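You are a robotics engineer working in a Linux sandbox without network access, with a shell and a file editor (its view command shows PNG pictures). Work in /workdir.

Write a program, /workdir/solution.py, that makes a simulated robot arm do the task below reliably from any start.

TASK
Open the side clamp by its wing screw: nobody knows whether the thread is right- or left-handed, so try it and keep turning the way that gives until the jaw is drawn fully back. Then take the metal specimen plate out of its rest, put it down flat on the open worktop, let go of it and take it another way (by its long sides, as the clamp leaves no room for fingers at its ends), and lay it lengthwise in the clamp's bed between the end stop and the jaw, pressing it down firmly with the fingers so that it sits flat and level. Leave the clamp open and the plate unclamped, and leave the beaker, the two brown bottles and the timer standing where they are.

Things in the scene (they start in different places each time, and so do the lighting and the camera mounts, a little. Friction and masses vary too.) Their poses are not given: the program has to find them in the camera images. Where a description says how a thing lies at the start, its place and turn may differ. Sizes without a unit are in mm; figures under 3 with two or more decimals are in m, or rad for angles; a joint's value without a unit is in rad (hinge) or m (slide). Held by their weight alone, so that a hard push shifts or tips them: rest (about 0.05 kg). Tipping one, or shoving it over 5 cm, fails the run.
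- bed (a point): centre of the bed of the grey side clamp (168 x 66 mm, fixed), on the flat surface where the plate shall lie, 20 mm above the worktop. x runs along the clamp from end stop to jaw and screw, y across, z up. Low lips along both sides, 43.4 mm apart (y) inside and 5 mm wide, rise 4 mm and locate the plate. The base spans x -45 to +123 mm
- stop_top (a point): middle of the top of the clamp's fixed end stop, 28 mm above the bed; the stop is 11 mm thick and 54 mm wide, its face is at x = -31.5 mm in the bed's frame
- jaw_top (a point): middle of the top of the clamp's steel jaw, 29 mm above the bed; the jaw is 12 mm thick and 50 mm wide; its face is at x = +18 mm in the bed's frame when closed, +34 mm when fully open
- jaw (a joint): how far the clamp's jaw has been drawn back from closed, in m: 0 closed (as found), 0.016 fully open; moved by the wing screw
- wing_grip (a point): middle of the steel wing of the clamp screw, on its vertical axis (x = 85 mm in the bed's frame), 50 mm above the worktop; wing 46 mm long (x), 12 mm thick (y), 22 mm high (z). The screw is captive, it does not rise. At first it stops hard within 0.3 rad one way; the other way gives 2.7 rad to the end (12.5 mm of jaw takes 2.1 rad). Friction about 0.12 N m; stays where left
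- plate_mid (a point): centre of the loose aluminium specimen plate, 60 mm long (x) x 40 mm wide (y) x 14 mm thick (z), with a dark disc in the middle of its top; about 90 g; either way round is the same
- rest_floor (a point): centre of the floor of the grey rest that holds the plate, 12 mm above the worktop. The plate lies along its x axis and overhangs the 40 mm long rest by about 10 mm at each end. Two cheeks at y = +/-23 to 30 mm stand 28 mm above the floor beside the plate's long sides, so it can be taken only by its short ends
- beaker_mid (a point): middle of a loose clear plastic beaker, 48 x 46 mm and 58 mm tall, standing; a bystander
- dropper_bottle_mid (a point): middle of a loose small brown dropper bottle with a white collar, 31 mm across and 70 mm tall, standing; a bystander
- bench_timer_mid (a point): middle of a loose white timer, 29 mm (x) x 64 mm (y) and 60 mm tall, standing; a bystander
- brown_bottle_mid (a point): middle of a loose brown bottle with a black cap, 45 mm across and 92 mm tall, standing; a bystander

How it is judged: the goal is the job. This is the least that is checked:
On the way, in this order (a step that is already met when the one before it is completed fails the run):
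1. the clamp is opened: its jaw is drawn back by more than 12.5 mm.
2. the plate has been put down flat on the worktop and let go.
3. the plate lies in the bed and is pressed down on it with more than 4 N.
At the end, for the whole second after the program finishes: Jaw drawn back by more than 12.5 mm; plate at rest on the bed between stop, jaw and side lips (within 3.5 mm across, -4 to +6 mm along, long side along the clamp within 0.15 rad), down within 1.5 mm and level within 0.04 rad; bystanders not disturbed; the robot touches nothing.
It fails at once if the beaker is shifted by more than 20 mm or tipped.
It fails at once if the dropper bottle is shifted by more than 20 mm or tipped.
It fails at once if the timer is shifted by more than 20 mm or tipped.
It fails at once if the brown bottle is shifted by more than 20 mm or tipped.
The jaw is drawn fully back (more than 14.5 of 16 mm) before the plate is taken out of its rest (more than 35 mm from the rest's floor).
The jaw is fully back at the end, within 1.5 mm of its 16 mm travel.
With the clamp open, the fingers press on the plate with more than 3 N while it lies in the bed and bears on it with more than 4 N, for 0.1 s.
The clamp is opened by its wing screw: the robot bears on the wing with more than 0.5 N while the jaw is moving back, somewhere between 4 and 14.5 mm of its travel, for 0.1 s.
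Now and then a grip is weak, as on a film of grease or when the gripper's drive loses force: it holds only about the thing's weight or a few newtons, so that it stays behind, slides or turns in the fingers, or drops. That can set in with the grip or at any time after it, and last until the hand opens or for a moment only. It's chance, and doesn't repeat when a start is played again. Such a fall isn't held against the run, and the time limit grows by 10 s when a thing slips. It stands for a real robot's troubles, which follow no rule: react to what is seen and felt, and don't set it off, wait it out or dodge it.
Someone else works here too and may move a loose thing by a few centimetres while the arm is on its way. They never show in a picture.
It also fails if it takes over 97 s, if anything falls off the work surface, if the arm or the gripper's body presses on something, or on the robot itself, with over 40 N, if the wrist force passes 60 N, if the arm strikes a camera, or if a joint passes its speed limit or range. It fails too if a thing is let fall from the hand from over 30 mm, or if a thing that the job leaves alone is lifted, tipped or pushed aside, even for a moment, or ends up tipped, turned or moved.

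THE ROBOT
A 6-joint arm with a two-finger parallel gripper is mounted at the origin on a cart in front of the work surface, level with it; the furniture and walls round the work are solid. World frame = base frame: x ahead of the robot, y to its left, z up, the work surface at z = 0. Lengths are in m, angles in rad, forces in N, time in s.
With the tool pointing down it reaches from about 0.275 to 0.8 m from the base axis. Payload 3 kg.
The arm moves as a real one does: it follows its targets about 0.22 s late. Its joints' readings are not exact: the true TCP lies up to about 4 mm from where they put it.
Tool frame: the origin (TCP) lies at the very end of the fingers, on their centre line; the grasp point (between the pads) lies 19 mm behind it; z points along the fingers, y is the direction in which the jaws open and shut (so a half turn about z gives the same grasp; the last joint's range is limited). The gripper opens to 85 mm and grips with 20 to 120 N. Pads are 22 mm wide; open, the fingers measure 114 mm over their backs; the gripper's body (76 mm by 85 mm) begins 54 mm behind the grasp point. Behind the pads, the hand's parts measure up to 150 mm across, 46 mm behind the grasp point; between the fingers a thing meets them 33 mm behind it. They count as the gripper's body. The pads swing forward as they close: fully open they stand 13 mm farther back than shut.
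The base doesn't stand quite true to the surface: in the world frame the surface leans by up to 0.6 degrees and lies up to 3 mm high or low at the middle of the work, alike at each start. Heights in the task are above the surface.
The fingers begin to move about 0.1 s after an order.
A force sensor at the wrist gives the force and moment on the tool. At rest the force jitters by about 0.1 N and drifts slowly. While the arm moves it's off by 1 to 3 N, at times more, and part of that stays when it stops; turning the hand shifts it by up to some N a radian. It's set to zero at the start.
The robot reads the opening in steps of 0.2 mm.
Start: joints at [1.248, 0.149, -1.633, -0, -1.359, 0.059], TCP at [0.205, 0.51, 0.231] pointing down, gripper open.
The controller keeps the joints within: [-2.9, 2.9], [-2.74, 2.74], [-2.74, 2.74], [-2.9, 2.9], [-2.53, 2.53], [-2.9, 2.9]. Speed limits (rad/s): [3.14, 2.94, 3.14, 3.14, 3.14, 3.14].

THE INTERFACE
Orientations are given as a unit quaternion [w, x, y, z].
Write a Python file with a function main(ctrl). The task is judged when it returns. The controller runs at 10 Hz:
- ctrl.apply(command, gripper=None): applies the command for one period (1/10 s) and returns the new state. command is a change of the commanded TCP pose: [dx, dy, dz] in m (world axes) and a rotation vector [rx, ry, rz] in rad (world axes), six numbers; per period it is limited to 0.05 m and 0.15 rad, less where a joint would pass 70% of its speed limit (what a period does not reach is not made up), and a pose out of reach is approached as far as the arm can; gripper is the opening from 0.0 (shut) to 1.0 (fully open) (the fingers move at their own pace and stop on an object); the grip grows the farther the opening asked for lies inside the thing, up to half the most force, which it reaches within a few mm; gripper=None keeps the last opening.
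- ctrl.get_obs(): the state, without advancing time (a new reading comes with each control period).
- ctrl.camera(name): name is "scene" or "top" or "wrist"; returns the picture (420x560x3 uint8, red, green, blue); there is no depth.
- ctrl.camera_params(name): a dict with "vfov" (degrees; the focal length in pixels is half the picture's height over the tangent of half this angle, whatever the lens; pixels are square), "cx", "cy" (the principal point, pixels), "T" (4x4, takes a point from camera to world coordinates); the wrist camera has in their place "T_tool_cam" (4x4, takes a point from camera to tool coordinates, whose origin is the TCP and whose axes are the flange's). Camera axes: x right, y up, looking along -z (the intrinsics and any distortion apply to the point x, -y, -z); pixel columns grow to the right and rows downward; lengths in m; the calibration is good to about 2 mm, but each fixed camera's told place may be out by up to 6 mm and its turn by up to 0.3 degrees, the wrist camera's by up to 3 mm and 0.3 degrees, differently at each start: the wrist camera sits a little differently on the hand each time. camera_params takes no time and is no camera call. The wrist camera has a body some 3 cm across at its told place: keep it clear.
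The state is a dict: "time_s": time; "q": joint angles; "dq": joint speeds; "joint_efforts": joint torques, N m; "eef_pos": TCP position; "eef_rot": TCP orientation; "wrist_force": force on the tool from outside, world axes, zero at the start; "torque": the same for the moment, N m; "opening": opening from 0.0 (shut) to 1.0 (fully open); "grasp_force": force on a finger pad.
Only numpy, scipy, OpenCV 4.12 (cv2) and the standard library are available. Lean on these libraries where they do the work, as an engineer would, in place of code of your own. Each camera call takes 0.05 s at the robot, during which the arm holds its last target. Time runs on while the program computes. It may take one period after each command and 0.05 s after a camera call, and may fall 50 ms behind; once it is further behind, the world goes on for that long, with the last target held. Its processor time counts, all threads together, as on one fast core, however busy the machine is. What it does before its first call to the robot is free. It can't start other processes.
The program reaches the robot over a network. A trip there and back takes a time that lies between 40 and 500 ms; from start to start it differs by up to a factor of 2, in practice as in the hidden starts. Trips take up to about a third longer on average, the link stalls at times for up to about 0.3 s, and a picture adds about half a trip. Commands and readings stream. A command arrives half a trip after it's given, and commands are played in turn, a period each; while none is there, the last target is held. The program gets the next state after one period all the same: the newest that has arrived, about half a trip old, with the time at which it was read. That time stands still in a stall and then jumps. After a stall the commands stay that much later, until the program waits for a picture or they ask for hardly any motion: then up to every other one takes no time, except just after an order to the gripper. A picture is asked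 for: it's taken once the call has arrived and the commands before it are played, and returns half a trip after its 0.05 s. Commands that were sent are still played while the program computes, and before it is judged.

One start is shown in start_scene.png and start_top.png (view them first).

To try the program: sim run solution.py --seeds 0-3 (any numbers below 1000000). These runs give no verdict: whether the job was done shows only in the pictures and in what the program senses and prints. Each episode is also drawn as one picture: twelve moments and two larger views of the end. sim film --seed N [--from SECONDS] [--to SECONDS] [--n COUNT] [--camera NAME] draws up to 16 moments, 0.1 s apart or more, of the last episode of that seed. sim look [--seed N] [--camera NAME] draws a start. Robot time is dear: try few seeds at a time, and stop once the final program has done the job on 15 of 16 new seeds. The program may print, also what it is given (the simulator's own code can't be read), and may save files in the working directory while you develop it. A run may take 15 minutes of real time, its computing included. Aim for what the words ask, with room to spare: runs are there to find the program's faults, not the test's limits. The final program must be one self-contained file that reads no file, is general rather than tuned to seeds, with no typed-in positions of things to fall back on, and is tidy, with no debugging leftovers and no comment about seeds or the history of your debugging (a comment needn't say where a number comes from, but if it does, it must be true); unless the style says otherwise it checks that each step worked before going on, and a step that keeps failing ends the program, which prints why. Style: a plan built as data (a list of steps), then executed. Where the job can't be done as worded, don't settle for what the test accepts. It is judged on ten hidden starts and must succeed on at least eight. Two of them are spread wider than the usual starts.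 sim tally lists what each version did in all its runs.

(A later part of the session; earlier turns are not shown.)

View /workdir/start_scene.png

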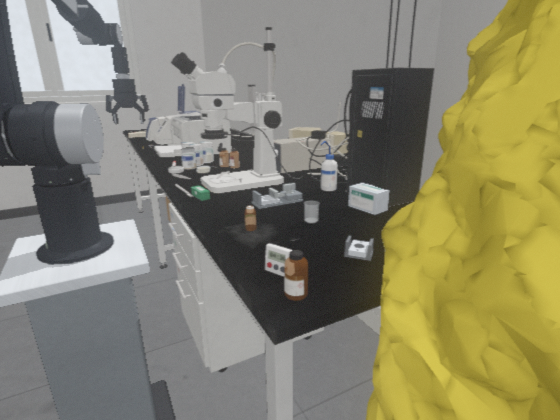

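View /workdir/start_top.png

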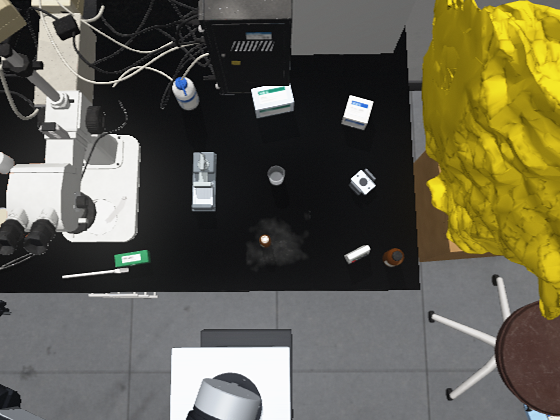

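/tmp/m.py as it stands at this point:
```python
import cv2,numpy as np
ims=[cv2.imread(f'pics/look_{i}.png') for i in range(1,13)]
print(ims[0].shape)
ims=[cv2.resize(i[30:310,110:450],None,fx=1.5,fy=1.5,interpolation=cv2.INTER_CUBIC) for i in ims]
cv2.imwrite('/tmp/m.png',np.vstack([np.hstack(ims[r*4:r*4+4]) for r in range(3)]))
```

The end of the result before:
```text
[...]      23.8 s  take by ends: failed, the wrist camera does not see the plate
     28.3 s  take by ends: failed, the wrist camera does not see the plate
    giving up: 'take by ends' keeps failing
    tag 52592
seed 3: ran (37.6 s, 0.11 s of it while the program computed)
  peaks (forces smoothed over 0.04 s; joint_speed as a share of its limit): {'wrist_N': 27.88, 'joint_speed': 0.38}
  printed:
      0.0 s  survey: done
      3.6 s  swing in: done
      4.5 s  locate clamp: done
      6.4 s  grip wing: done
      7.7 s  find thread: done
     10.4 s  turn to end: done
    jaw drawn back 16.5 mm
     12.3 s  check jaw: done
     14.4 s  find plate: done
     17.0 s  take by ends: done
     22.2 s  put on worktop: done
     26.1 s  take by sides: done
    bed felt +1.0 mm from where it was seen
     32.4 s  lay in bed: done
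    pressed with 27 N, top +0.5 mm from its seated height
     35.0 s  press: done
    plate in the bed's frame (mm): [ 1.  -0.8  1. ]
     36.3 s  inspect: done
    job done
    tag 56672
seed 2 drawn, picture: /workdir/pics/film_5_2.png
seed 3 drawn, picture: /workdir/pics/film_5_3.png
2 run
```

```bash
cd /workdir; cat > dev/show.py <<'E'
import pickle,cv2,numpy as np,sys
ims=[]
for t in sys.argv[1:]:
    sh,log=pickle.load(open(f'dev/rec/{t}.pkl','rb'))
    for i,s in enumerate(sh):
        im=s[1][...,::-1].copy();cv2.putText(im,f"{t} #{i} t={s[3]['time_s']:.1f}",(5,20),0,.7,(0,255,255),2);ims.append(im)
ims=ims[:24]
while len(ims)%4: ims.append(ims[0]*0)
m=np.vstack([np.hstack(ims[i:i+4]) for i in range(0,len(ims),4)])
cv2.imwrite('/tmp/m.png',cv2.resize(m,None,fx=.8,fy=.8,interpolation=cv2.INTER_AREA))
E
python3 dev/show.py 52592 56672
```

View /tmp/m.png

View /workdir/pics/film_5_3.png

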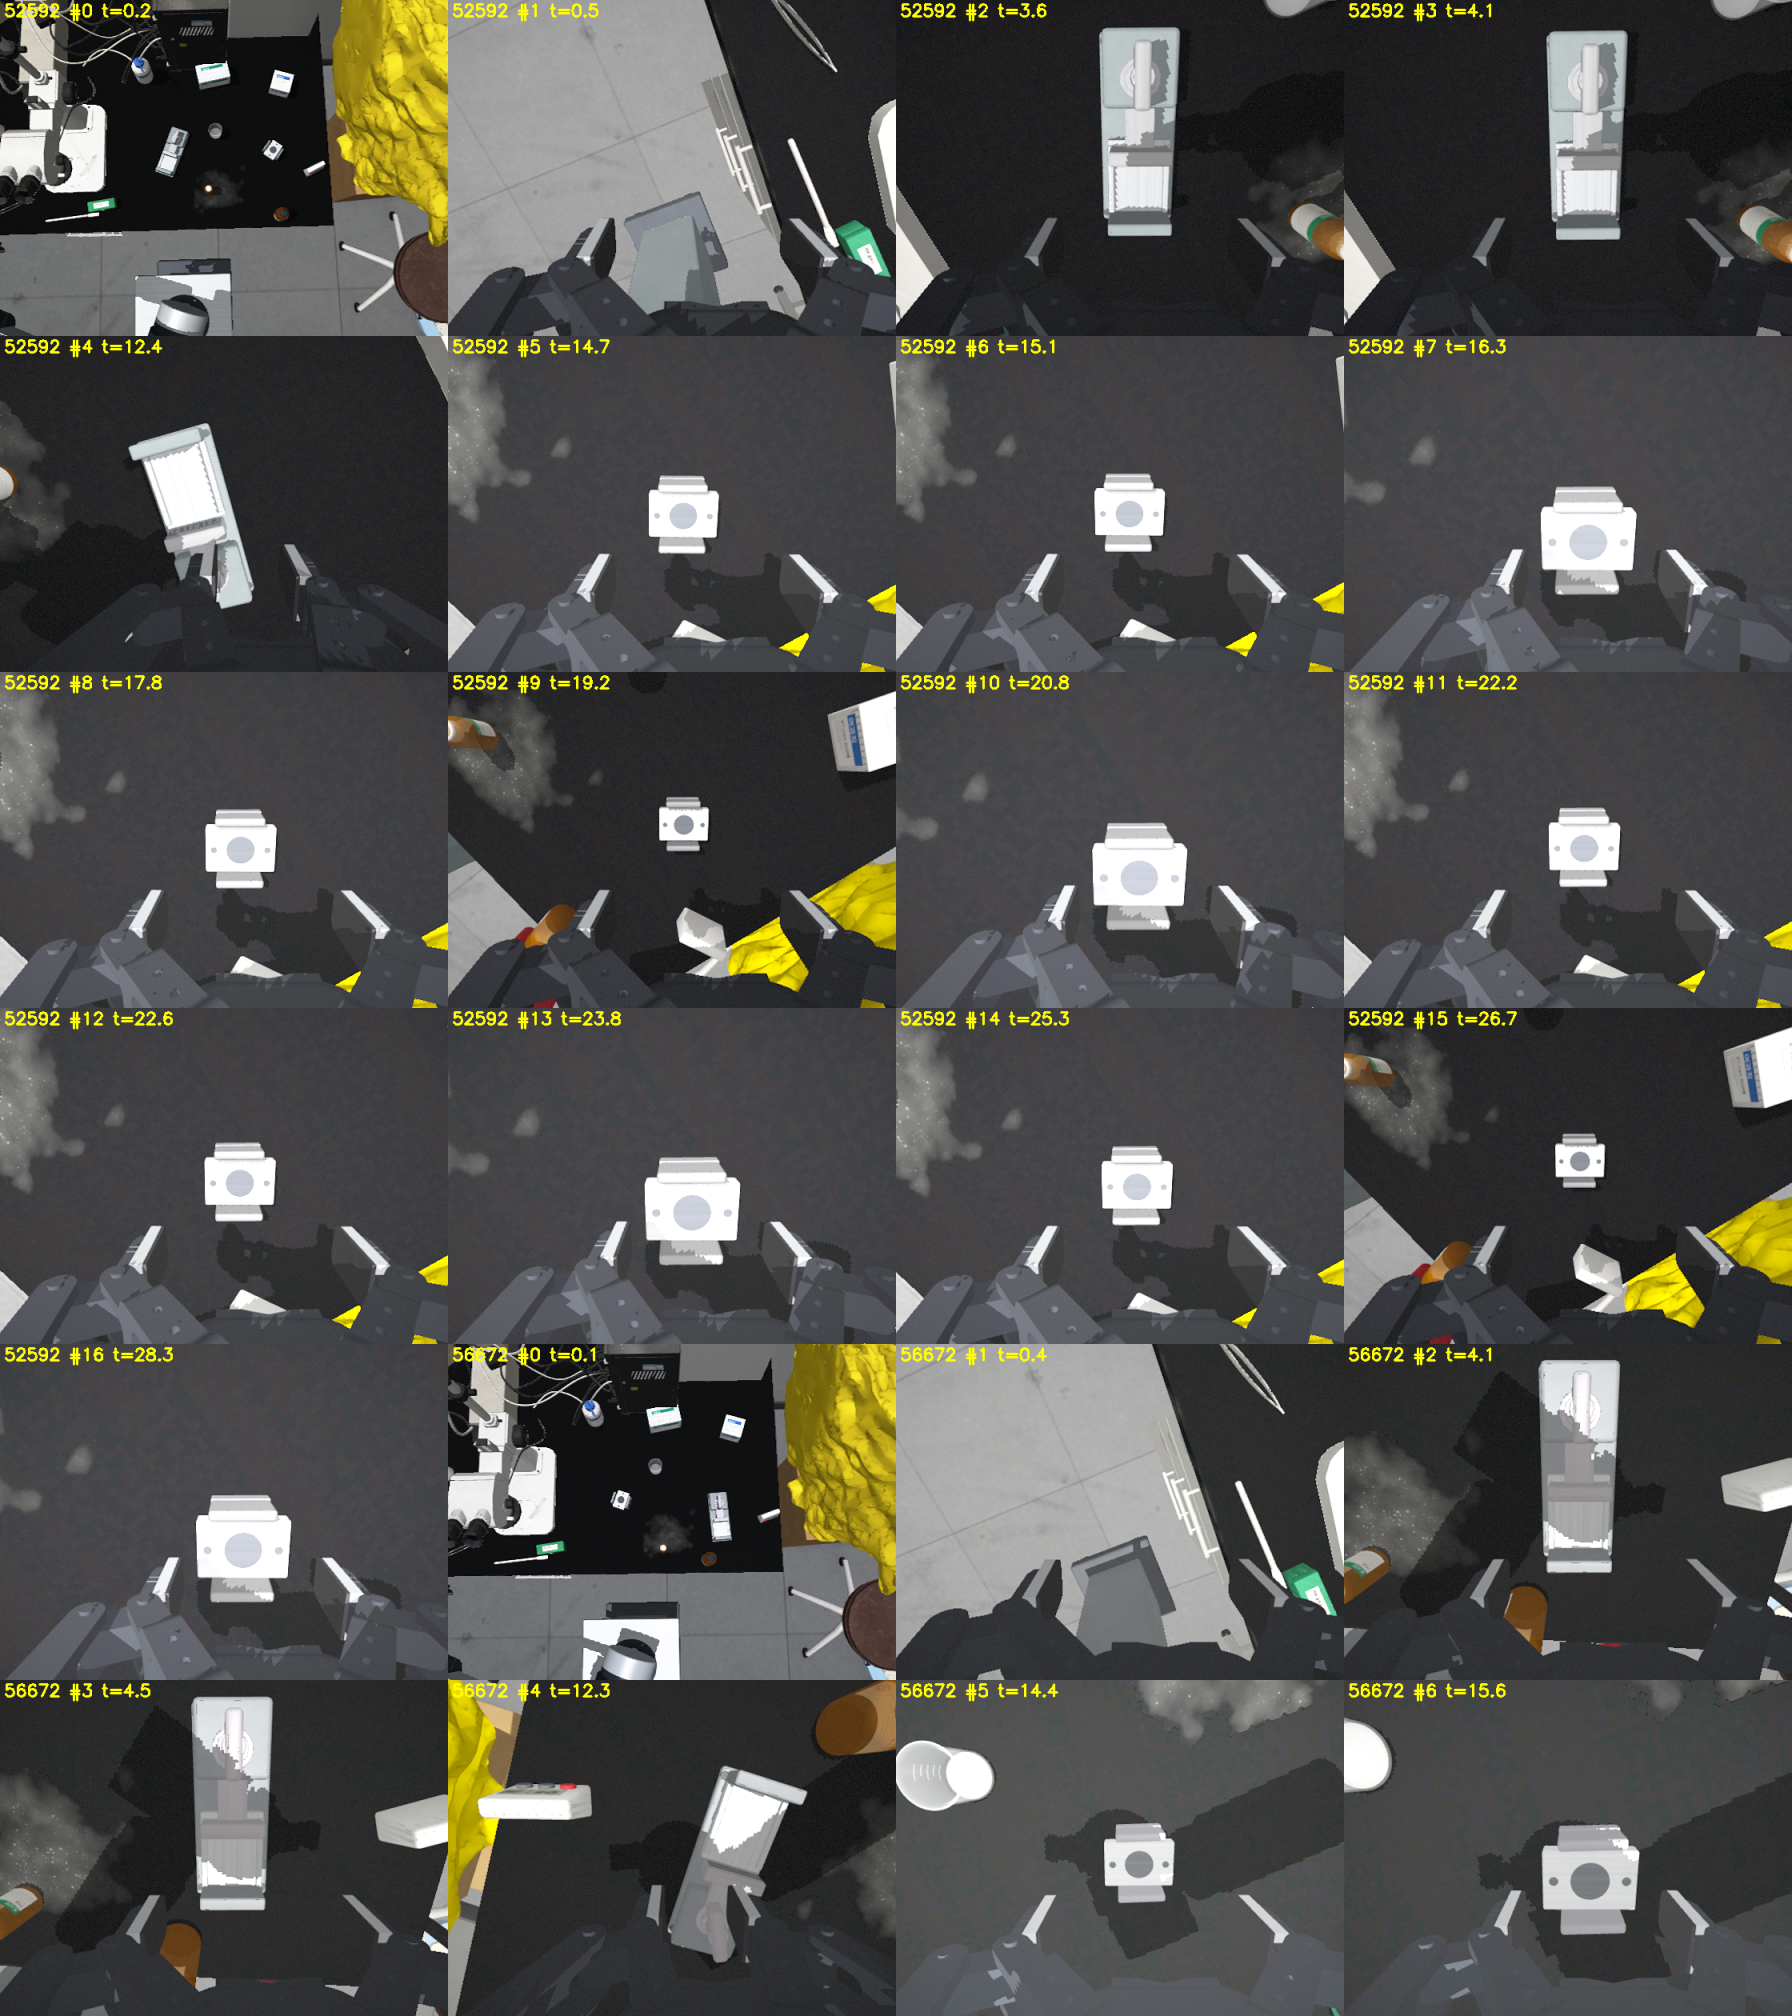

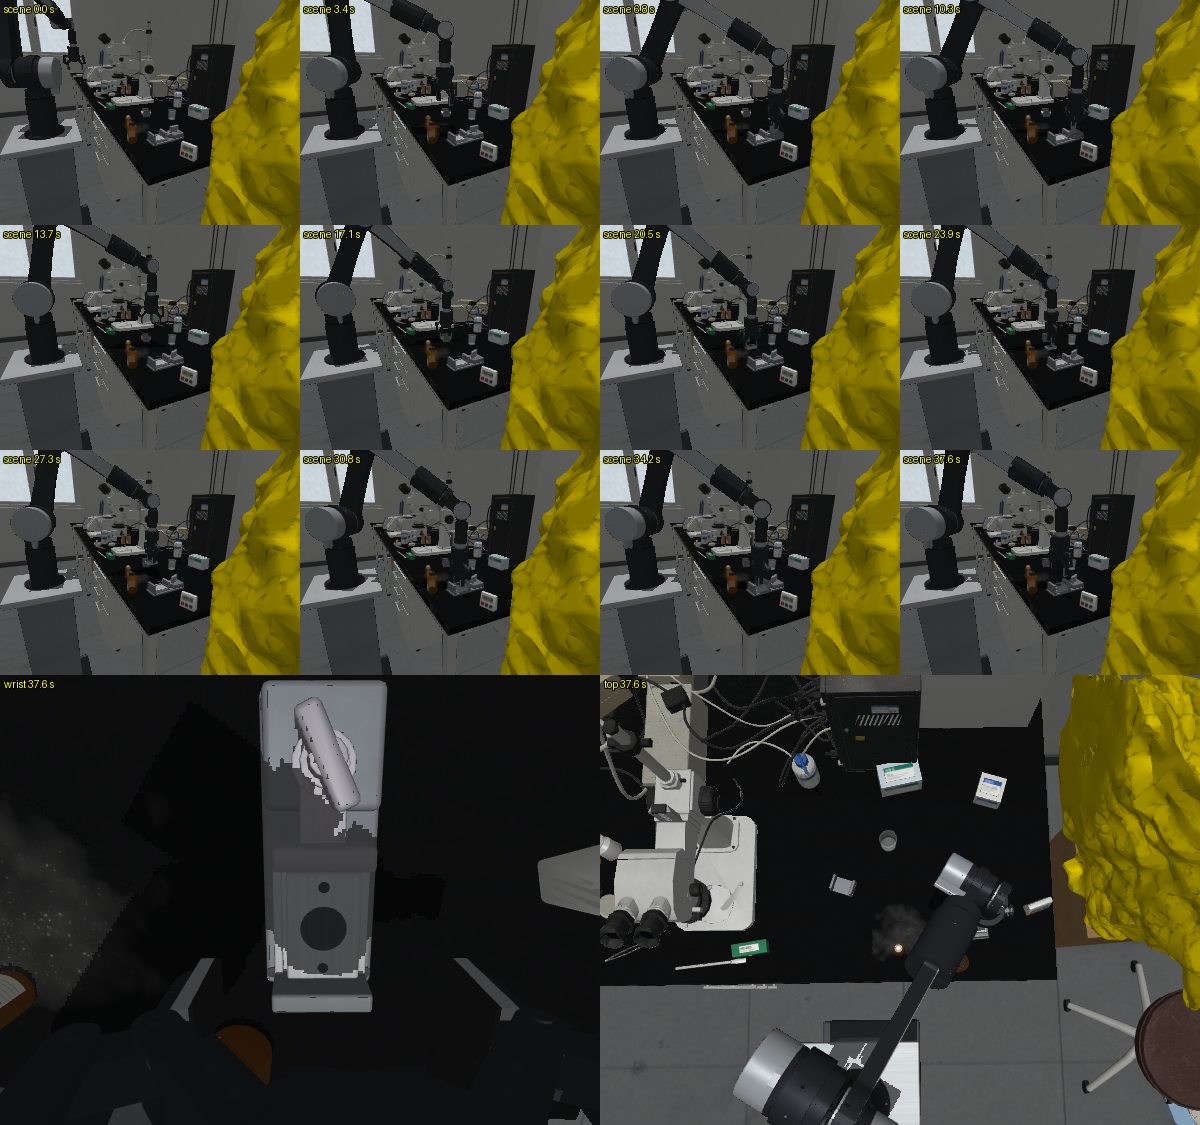

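```bash
cd /workdir; cat > dev/lg.py <<'E'
import pickle,numpy as np,sys
np.set_printoptions(precision=1,suppress=True,linewidth=200,floatmode='fixed')
sh,log=pickle.load(open(f'dev/rec/{sys.argv[1]}.pkl','rb'))
from scipy.spatial.transform import Rotation as R
a=list(map(float,sys.argv[2:]))
for c,g,o in log:
    if any(a[i]<=o['time_s']<=a[i+1] for i in range(0,len(a),2)):
        m=R.from_quat(o['eef_rot'],scalar_first=True).as_matrix()
        print('%.2f'%o['time_s'],c[:3]*1e3,'%.3f'%c[5],o['eef_pos']*1e3,'yaw %.3f q6 %.2f op %.1f gf %.1f'%(np.arctan2(m[1,0],m[0,0]),o['q'][5],o['opening']*85,o['grasp_force']),o['wrist_force'],'tz %.2f'%o['torque'][2])
E
python3 dev/lg.py 52592 5.5 6.3 9.3 11.2; echo; python3 dev/lg.py 56672 9.8 10.9 16.5 17.3 20.5 22 30 35.2;  python3 - <<'E'
import pickle,cv2,numpy as np
sh,log=pickle.load(open('/workdir/dev/rec/56672.pkl','rb'))
ims=[s[1][...,::-1] for s in sh[6:]]
while len(ims)%3: ims.append(ims[0]*0)
cv2.imwrite('/tmp/m.png',np.vstack([np.hstack(ims[i:i+3]) for i in range(0,len(ims),3)]))
E
```

View /tmp/m.png

```text
5.58 [0.0 0.0 0.0] 0.000 [613.6  15.4  48.2] yaw -0.361 q6 0.44 op 33.9 gf 0.0 [-0.7  0.3  0.1] tz 0.00
5.67 [0.0 0.0 0.0] 0.000 [613.0  15.4  46.8] yaw -0.361 q6 0.44 op 33.9 gf 0.0 [-0.1 -0.3 -0.0] tz -0.01
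5.78 [0.0 0.0 0.0] 0.000 [612.8  15.3  46.3] yaw -0.361 q6 0.44 op 31.6 gf 0.0 [-0.1 -0.4  0.2] tz 0.01
5.87 [0.0 0.0 0.0] 0.000 [612.6  15.3  46.0] yaw -0.361 q6 0.44 op 18.2 gf 0.0 [-0.3 -0.6  0.2] tz 0.01
5.97 [0.0 0.0 0.0] 0.000 [612.7  15.4  46.0] yaw -0.361 q6 0.44 op 10.9 gf 44.9 [-1.6  3.8 10.4] tz -0.07
6.08 [0.0 0.0 0.0] 0.040 [612.6  15.4  46.0] yaw -0.361 q6 0.44 op 10.9 gf 44.9 [-1.5  4.8 10.4] tz -0.04
6.15 [0.0 0.0 0.0] 0.080 [612.7  15.4  46.0] yaw -0.361 q6 0.44 op 10.9 gf 45.0 [-1.5  5.0 10.3] tz -0.05
6.28 [0.0 0.0 0.0] 0.040 [612.7  15.4  46.1] yaw -0.357 q6 0.43 op 10.9 gf 44.9 [-1.4  4.4 10.1] tz -0.13
9.38 [0.0 0.0 0.0] 0.120 [612.4  15.9  46.0] yaw 1.638 q6 -1.56 op 10.9 gf 46.1 [-13.4  18.7  18.5] tz -0.10
9.47 [0.0 0.0 0.0] 0.120 [612.4  15.9  46.0] yaw 1.758 q6 -1.68 op 10.9 gf 46.3 [-14.5  18.9  18.8] tz -0.11
9.57 [0.0 0.0 0.0] 0.040 [612.3  15.9  45.9] yaw 1.868 q6 -1.79 op 10.9 gf 46.4 [-15.8  18.2  19.4] tz -0.10
9.62 [0.0 0.0 0.0] 0.000 [612.3  15.9  46.0] yaw 1.928 q6 -1.85 op 10.9 gf 46.4 [-18.2  17.9  19.7] tz -0.11
9.77 [0.0 0.0 0.0] 0.000 [612.2  15.9  46.0] yaw 2.100 q6 -2.02 op 10.9 gf 46.4 [-17.1  17.2  19.0] tz -0.12
9.87 [0.0 0.0 0.0] 0.001 [612.2  15.9  46.0] yaw 2.180 q6 -2.10 op 10.9 gf 46.4 [-18.3  17.4  19.7] tz -0.11
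9.96 [0.0 0.0 0.0] 0.041 [612.2  15.8  46.0] yaw 2.221 q6 -2.14 op 10.9 gf 46.4 [-18.7  16.5  20.3] tz -0.11
10.07 [0.0 0.0 0.0] 0.079 [612.2  15.8  46.0] yaw 2.244 q6 -2.17 op 10.9 gf 46.4 [-19.1  16.6  20.9] tz -0.09
10.18 [0.0 0.0 0.0] 0.024 [612.2  15.8  46.0] yaw 2.269 q6 -2.19 op 10.9 gf 46.5 [-19.2  16.6  20.6] tz -0.11
10.27 [0.0 0.0 0.0] 0.025 [612.2  15.8  46.0] yaw 2.307 q6 -2.23 op 10.9 gf 46.5 [-19.6  15.7  20.8] tz -0.10
10.37 [0.0 0.0 0.0] 0.038 [612.1  15.8  46.0] yaw 2.350 q6 -2.27 op 10.9 gf 46.5 [-17.6  15.8  19.6] tz -0.37
10.47 [0.0 0.0 0.0] 0.043 [612.1  15.8  46.0] yaw 2.386 q6 -2.31 op 10.9 gf 52.5 [-17.7  15.7  19.5] tz -1.02
10.57 [0.0 0.0 0.0] 0.000 [612.1  15.8  46.0] yaw 2.416 q6 -2.34 op 10.9 gf 62.6 [-17.6  15.8  20.8] tz -1.44
10.68 [0.0 0.0 0.0] 0.000 [612.1  15.8  46.0] yaw 2.454 q6 -2.38 op 11.1 gf 77.5 [-17.7  16.2  23.1] tz -1.95
10.78 [0.0 0.0 0.0] 0.000 [612.5  15.4  45.9] yaw 2.486 q6 -2.41 op 21.7 gf 0.0 [ 0.1  0.2 -0.0] tz 0.01
10.87 [0.0 0.0 3.3] 0.000 [612.6  15.4  45.9] yaw 2.498 q6 -2.42 op 33.7 gf 0.0 [-0.1  0.0  0.1] tz 0.01
10.97 [0.0 0.0 6.7] 0.000 [612.6  15.4  45.9] yaw 2.505 q6 -2.43 op 33.9 gf 0.0 [-0.0  0.1 -0.1] tz 0.01
11.07 [ 0.0  0.0 10.0] 0.000 [612.6  15.4  45.9] yaw 2.508 q6 -2.43 op 33.9 gf 0.0 [ 0.1 -0.1  0.1] tz 0.01
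11.17 [0.0 0.0 6.7] 0.000 [612.4  15.4  45.9] yaw 2.509 q6 -2.43 op 33.9 gf 0.0 [0.2 0.2 0.1] tz 0.00

9.88 [0.0 0.0 0.0] -0.001 [ 537.3 -300.9   45.2] yaw -2.461 q6 2.00 op 10.9 gf 45.3 [-2.2  7.0 12.6] tz 0.12
9.97 [0.0 0.0 0.0] -0.041 [ 537.3 -301.0   45.2] yaw -2.504 q6 2.05 op 10.9 gf 45.4 [-2.2  7.1 12.2] tz 0.11
10.08 [0.0 0.0 0.0] -0.081 [ 537.3 -300.9   45.2] yaw -2.530 q6 2.07 op 10.9 gf 45.3 [-2.0  7.5 12.1] tz 0.11
10.18 [0.0 0.0 0.0] -0.027 [ 537.3 -300.9   45.2] yaw -2.560 q6 2.10 op 10.9 gf 45.3 [-2.4  7.2 12.5] tz 0.13
10.28 [0.0 0.0 0.0] -0.029 [ 537.3 -301.0   45.2] yaw -2.607 q6 2.15 op 10.9 gf 45.3 [-1.5  6.6 12.4] tz 0.13
10.38 [0.0 0.0 0.0] -0.047 [ 537.3 -301.0   45.2] yaw -2.651 q6 2.19 op 10.9 gf 47.0 [-2.3  7.0 12.2] tz 0.76
10.47 [0.0 0.0 0.0] 0.000 [ 537.3 -301.0   45.2] yaw -2.684 q6 2.23 op 11.1 gf 56.5 [-2.8  6.3 13.2] tz 1.25
10.57 [0.0 0.0 0.0] 0.000 [ 537.2 -301.0   45.1] yaw -2.720 q6 2.26 op 12.5 gf 31.0 [-5.6  2.0  8.0] tz 0.94
10.68 [0.0 0.0 0.0] 0.000 [ 537.1 -301.0   45.0] yaw -2.747 q6 2.29 op 26.8 gf 0.0 [-0.2  0.0 -0.4] tz -0.01
10.78 [0.0 0.0 3.3] 0.000 [ 537.0 -301.0   44.9] yaw -2.758 q6 2.30 op 33.9 gf 0.0 [-0.4 -0.3 -0.6] tz 0.00
10.88 [0.0 0.0 6.7] 0.000 [ 537.0 -301.0   44.8] yaw -2.763 q6 2.30 op 33.9 gf 0.0 [-0.3 -0.4 -0.2] tz 0.01
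16.58 [0.0 0.0 0.0] 0.000 [550.7  35.7  15.5] yaw -1.906 q6 2.03 op 70.0 gf 0.0 [-0.5 -0.1 -0.3] tz -0.00
16.68 [0.0 0.0 0.0] 0.000 [550.8  35.7  13.1] yaw -1.906 q6 2.03 op 70.0 gf 0.0 [-0.5 -0.5 -0.2] tz -0.01
16.78 [0.0 0.0 0.0] 0.000 [551.2  35.6  12.4] yaw -1.907 q6 2.03 op 70.0 gf 0.0 [-0.2 -0.3 -0.3] tz -0.01
16.88 [0.0 0.0 0.0] 0.000 [551.4  34.9  12.2] yaw -1.908 q6 2.03 op 67.7 gf 0.0 [-0.3 -0.0 -0.7] tz -0.01
16.98 [0.0 0.0 0.0] 0.000 [551.6  34.5  12.3] yaw -1.909 q6 2.03 op 59.1 gf 27.2 [-1.1  2.6 12.8] tz 0.01
17.07 [0.0 0.0 3.7] 0.000 [551.6  34.5  12.3] yaw -1.909 q6 2.03 op 59.1 gf 27.5 [-1.3  2.6 12.6] tz 0.02
17.18 [0.0 0.0 7.4] 0.000 [551.6  34.5  12.3] yaw -1.909 q6 2.03 op 59.1 gf 27.5 [-1.2  2.6 12.5] tz 0.02
17.28 [ 0.0  0.0 11.1] 0.000 [551.6  34.5  12.3] yaw -1.909 q6 2.03 op 59.1 gf 27.5 [-1.3  2.5 12.4] tz 0.02
20.52 [ 0.0  0.0 -0.6] 0.000 [518.6 -97.0   2.7] yaw -1.491 q6 1.37 op 58.9 gf 27.7 [-0.1 -0.2 -1.3] tz -0.00
20.64 [ 0.0  0.0 -0.6] 0.000 [518.8 -97.0   2.5] yaw -1.491 q6 1.37 op 58.9 gf 27.7 [-0.1 -0.3 -1.3] tz -0.00
20.74 [ 0.0  0.0 -0.5] 0.000 [518.9 -97.0   2.2] yaw -1.491 q6 1.37 op 58.9 gf 27.7 [-0.5 -0.5 -1.2] tz -0.00
20.84 [ 0.0  0.0 -0.3] 0.000 [519.0 -97.0   1.7] yaw -1.491 q6 1.37 op 58.9 gf 27.7 [-0.1 -0.5 -1.2] tz 0.00
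20.94 [ 0.0  0.0 -0.5] 0.000 [519.1 -97.0   1.2] yaw -1.491 q6 1.37 op 58.9 gf 27.7 [ 0.0 -0.2 -1.1] tz 0.00
21.02 [ 0.0  0.0 -0.5] 0.000 [519.1 -97.0   0.8] yaw -1.491 q6 1.37 op 58.9 gf 27.7 [-0.2 -0.1 -1.4] tz -0.00
21.13 [ 0.0  0.0 -0.4] 0.000 [518.9 -97.0   0.2] yaw -1.491 q6 1.37 op 58.9 gf 27.7 [ 0.1 -0.1 -1.1] tz 0.00
21.23 [ 0.0  0.0 -0.6] 0.000 [518.9 -97.0   0.1] yaw -1.491 q6 1.37 op 58.9 gf 29.0 [-2.4  0.5 10.8] tz 0.00
21.33 [0.0 0.0 1.4] 0.000 [518.9 -97.0   0.0] yaw -1.491 q6 1.37 op 58.9 gf 29.0 [-2.4  0.3 10.6] tz 0.00
21.44 [0.0 0.0 0.0] 0.000 [519.2 -97.1   0.0] yaw -1.491 q6 1.37 op 58.9 gf 28.9 [-2.5 -0.0  9.7] tz 0.01
21.53 [0.0 0.0 0.0] 0.000 [519.2 -97.0  -0.1] yaw -1.491 q6 1.37 op 60.3 gf 0.0 [-1.1 -0.1 -0.5] tz 0.00
21.63 [0.0 0.0 0.0] 0.000 [518.7 -97.0  -0.7] yaw -1.491 q6 1.37 op 70.0 gf 0.0 [-0.4 -0.3 -0.2] tz 0.01
21.74 [0.0 0.0 3.0] 0.000 [518.5 -97.0  -0.9] yaw -1.491 q6 1.37 op 70.0 gf 0.0 [-0.1 -0.4 -0.1] tz -0.01
21.83 [0.0 0.0 6.0] 0.000 [518.5 -97.0  -0.9] yaw -1.491 q6 1.37 op 70.0 gf 0.0 [-0.2 -0.4  0.0] tz 0.00
21.93 [0.0 0.0 9.1] 0.000 [518.5 -97.0  -0.9] yaw -1.491 q6 1.37 op 70.0 gf 0.0 [-0.2 -0.3 -0.1] tz 0.01
30.01 [ 0.0  0.0 -5.3] 0.000 [ 453.2 -307.8   49.3] yaw 0.080 q6 -0.62 op 39.0 gf 24.8 [-0.1 -0.2 -0.8] tz -0.00
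30.11 [ 0.0  0.0 -3.5] 0.000 [ 453.2 -307.8   44.1] yaw 0.080 q6 -0.62 op 39.0 gf 24.8 [ 0.2 -0.2 -0.9] tz -0.01
30.21 [ 0.0  0.0 -1.8] 0.000 [ 453.2 -307.8   39.1] yaw 0.080 q6 -0.62 op 39.0 gf 24.8 [-0.0 -0.6 -1.2] tz -0.00
30.30 [0.0 0.0 0.0] 0.000 [ 453.1 -307.8   35.3] yaw 0.080 q6 -0.62 op 39.0 gf 24.8 [-0.4 -0.7 -1.5] tz -0.01
30.40 [0.0 0.0 0.0] 0.000 [ 453.1 -307.7   32.3] yaw 0.080 q6 -0.62 op 39.0 gf 24.8 [-0.1 -0.7 -1.1] tz 0.01
30.51 [0.0 0.0 0.0] 0.000 [ 453.2 -307.7   30.8] yaw 0.080 q6 -0.62 op 39.0 gf 24.8 [-0.1 -0.3 -1.6] tz -0.01
30.61 [ 0.0  0.0 -0.6] 0.000 [ 453.3 -307.8   30.4] yaw 0.079 q6 -0.62 op 39.0 gf 24.8 [-0.1 -0.4 -1.2] tz -0.00
30.71 [ 0.0  0.0 -0.6] 0.000 [ 453.3 -307.9   30.2] yaw 0.079 q6 -0.62 op 39.0 gf 24.8 [ 0.1 -0.3 -1.2] tz -0.00
30.79 [ 0.0  0.0 -0.4] 0.000 [ 453.3 -307.9   29.9] yaw 0.079 q6 -0.62 op 39.0 gf 24.8 [ 0.0 -0.0 -0.9] tz -0.01
30.89 [ 0.0  0.0 -0.3] 0.000 [ 453.3 -307.9   29.4] yaw 0.079 q6 -0.62 op 39.0 gf 24.8 [ 0.3 -0.3 -1.1] tz 0.02
30.99 [ 0.0  0.0 -0.5] 0.000 [ 453.3 -307.8   28.9] yaw 0.079 q6 -0.62 op 39.0 gf 24.8 [-0.0 -0.1 -1.0] tz -0.00
31.10 [ 0.0  0.0 -0.5] 0.000 [ 453.2 -307.8   28.4] yaw 0.079 q6 -0.62 op 39.0 gf 24.8 [ 0.1 -0.3 -1.2] tz -0.00
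31.20 [ 0.0  0.0 -0.5] 0.000 [ 453.3 -307.8   28.1] yaw 0.079 q6 -0.62 op 39.0 gf 24.8 [ 0.1  0.0 -1.0] tz -0.01
31.31 [ 0.0  0.0 -0.4] 0.000 [ 453.3 -307.8   27.5] yaw 0.079 q6 -0.62 op 39.0 gf 24.8 [ 0.1 -0.1 -1.2] tz -0.00
31.40 [ 0.0  0.0 -0.5] 0.000 [ 453.2 -307.8   27.1] yaw 0.079 q6 -0.62 op 39.0 gf 24.8 [-0.0 -0.0 -1.1] tz 0.01
31.50 [ 0.0  0.0 -0.4] 0.000 [ 453.2 -307.8   26.6] yaw 0.079 q6 -0.62 op 39.0 gf 24.8 [ 0.1  0.1 -1.1] tz 0.00
31.61 [ 0.0  0.0 -0.4] 0.000 [ 453.3 -307.8   26.3] yaw 0.079 q6 -0.62 op 39.0 gf 25.5 [-0.6  0.4  5.8] tz -0.00
31.70 [0.0 0.0 1.1] 0.000 [ 453.3 -307.8   26.2] yaw 0.079 q6 -0.62 op 39.0 gf 25.8 [-0.9  0.7  8.6] tz 0.00
31.81 [0.0 0.0 0.0] 0.000 [ 453.3 -307.8   26.2] yaw 0.079 q6 -0.62 op 39.0 gf 26.2 [-1.2  0.9 12.7] tz 0.00
31.90 [0.0 0.0 0.0] 0.000 [ 453.3 -307.8   26.2] yaw 0.079 q6 -0.62 op 39.5 gf 10.8 [ 1.6 -0.9  0.2] tz 0.00
32.00 [0.0 0.0 0.0] 0.000 [ 453.4 -307.9   25.9] yaw 0.079 q6 -0.62 op 49.9 gf 0.0 [ 0.1  0.0 -0.4] tz -0.00
32.11 [0.0 0.0 2.1] 0.000 [ 453.4 -307.9   25.8] yaw 0.079 q6 -0.62 op 50.1 gf 0.0 [ 0.3 -0.2 -0.1] tz -0.00
32.20 [0.0 0.0 4.1] 0.000 [ 453.4 -307.9   25.8] yaw 0.079 q6 -0.62 op 50.1 gf 0.0 [ 0.1 -0.1 -0.2] tz 0.01
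32.30 [0.0 0.0 4.1] 0.000 [ 453.4 -307.9   25.8] yaw 0.079 q6 -0.62 op 50.1 gf 0.0 [ 0.0 -0.0 -0.1] tz 0.01
32.41 [0.0 0.0 2.1] 0.000 [ 453.0 -307.6   25.8] yaw 0.079 q6 -0.62 op 50.1 gf 0.0 [ 0.1 -0.5 -0.2] tz 0.01
32.51 [-0.1  0.0  0.0] 0.000 [ 451.1 -306.6   27.8] yaw 0.079 q6 -0.62 op 50.1 gf 0.0 [-0.3 -0.7 -0.7] tz 0.01
32.61 [-0.1  0.0  0.0] 0.000 [ 451.0 -306.5   31.7] yaw 0.079 q6 -0.62 op 50.1 gf 0.0 [ 0.2 -1.0 -0.3] tz -0.01
32.70 [-0.1  0.0  0.0] 0.000 [ 451.1 -306.6   34.4] yaw 0.079 q6 -0.62 op 50.1 gf 0.0 [ 0.5 -0.1  0.3] tz -0.00
32.80 [0.0 0.0 0.0] 0.000 [ 451.1 -306.5   35.7] yaw 0.079 q6 -0.62 op 50.1 gf 0.0 [-0.1 -0.2  0.1] tz -0.00
32.89 [0.0 0.0 0.0] 0.000 [ 451.2 -306.6   36.3] yaw 0.079 q6 -0.62 op 50.1 gf 0.0 [-0.1 -0.2 -0.5] tz -0.01
32.99 [0.0 0.0 0.0] 0.000 [ 452.2 -307.2   37.3] yaw 0.079 q6 -0.62 op 36.7 gf 0.0 [-0.1 -0.5 -0.4] tz -0.01
33.11 [ 0.0  0.0 -0.7] 0.000 [ 452.7 -307.5   37.9] yaw 0.079 q6 -0.62 op 19.4 gf 0.0 [-0.1  0.0 -0.1] tz -0.00
33.20 [ 0.0  0.0 -0.7] 0.000 [ 452.8 -307.6   38.0] yaw 0.079 q6 -0.62 op 10.2 gf 0.0 [-0.1  0.0 -0.2] tz 0.01
33.30 [ 0.0  0.0 -0.7] 0.000 [ 452.8 -307.6   38.1] yaw 0.079 q6 -0.62 op 9.9 gf 0.0 [ 0.1  0.1 -0.2] tz 0.00
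33.39 [0.0 0.0 0.0] 0.000 [ 452.9 -307.6   38.1] yaw 0.079 q6 -0.62 op 9.9 gf 0.0 [ 0.1  0.1 -0.2] tz -0.00
33.50 [0.0 0.0 0.0] 0.000 [ 452.9 -307.6   38.1] yaw 0.079 q6 -0.62 op 9.9 gf 0.0 [ 0.0 -0.1 -0.1] tz -0.00
33.61 [0.0 0.0 0.0] 0.000 [ 452.9 -307.6   38.1] yaw 0.079 q6 -0.62 op 9.9 gf 0.0 [ 0.0  0.1 -0.2] tz -0.01
33.69 [ 0.0  0.0 -0.6] 0.000 [ 452.9 -307.6   38.1] yaw 0.079 q6 -0.62 op 9.9 gf 0.0 [ 0.0  0.2 -0.2] tz 0.00
33.81 [ 0.0  0.0 -0.6] 0.000 [ 452.9 -307.6   38.1] yaw 0.079 q6 -0.62 op 9.9 gf 0.0 [-0.1  0.2 -0.2] tz 0.01
33.91 [ 0.0  0.0 -0.3] 0.000 [ 453.6 -308.0   38.1] yaw 0.079 q6 -0.62 op 9.9 gf 0.0 [ 0.0  0.1 -0.6] tz -0.01
33.99 [0.0 0.0 0.0] 0.000 [ 453.9 -308.2   38.1] yaw 0.079 q6 -0.62 op 9.9 gf 0.0 [ 0.0 -0.1 -0.3] tz 0.01
34.10 [ 0.0  0.0 -0.0] 0.000 [ 454.0 -308.2   37.4] yaw 0.079 q6 -0.62 op 9.9 gf 0.0 [ 0.3 -0.2 -0.3] tz 0.01
34.20 [ 0.0  0.0 -0.6] 0.000 [ 453.7 -308.1   36.3] yaw 0.079 q6 -0.62 op 9.9 gf 0.0 [ 0.3 -0.4 -0.1] tz 0.01
34.29 [ 0.0  0.0 -0.6] 0.000 [ 453.6 -308.0   35.7] yaw 0.079 q6 -0.62 op 9.9 gf 0.0 [ 0.2 -0.2 -0.3] tz -0.01
34.41 [ 0.0  0.0 -0.6] 0.000 [ 453.6 -308.1   35.3] yaw 0.079 q6 -0.62 op 9.9 gf 2.2 [-1.0  0.6  4.3] tz 0.00
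34.50 [ 0.0  0.0 -0.6] 0.000 [ 453.6 -308.4   35.2] yaw 0.080 q6 -0.62 op 9.9 gf 5.1 [-0.3  1.7 10.0] tz -0.01
34.61 [0.0 0.0 0.0] 0.000 [ 453.6 -308.4   35.2] yaw 0.080 q6 -0.62 op 9.9 gf 9.1 [-1.3  2.9 17.9] tz 0.00
34.70 [0.0 0.0 0.0] 0.000 [ 453.7 -308.5   35.1] yaw 0.080 q6 -0.62 op 9.9 gf 11.7 [-1.8  3.6 23.2] tz -0.00
34.79 [0.0 0.0 0.0] 0.000 [ 453.8 -308.6   35.1] yaw 0.080 q6 -0.62 op 9.9 gf 12.8 [-2.5  3.7 25.4] tz 0.00
34.91 [0.0 0.0 0.0] 0.000 [ 453.8 -308.6   35.1] yaw 0.080 q6 -0.62 op 9.9 gf 13.4 [-2.7  3.8 26.7] tz 0.01
35.00 [0.0 0.0 0.0] 0.000 [ 453.8 -308.7   35.1] yaw 0.080 q6 -0.62 op 9.9 gf 13.6 [-2.6  3.8 27.1] tz 0.00
35.11 [-0.0  0.0  5.1] 0.000 [ 453.8 -308.7   35.1] yaw 0.080 q6 -0.62 op 9.9 gf 13.7 [-2.7  3.8 27.2] tz -0.00
```

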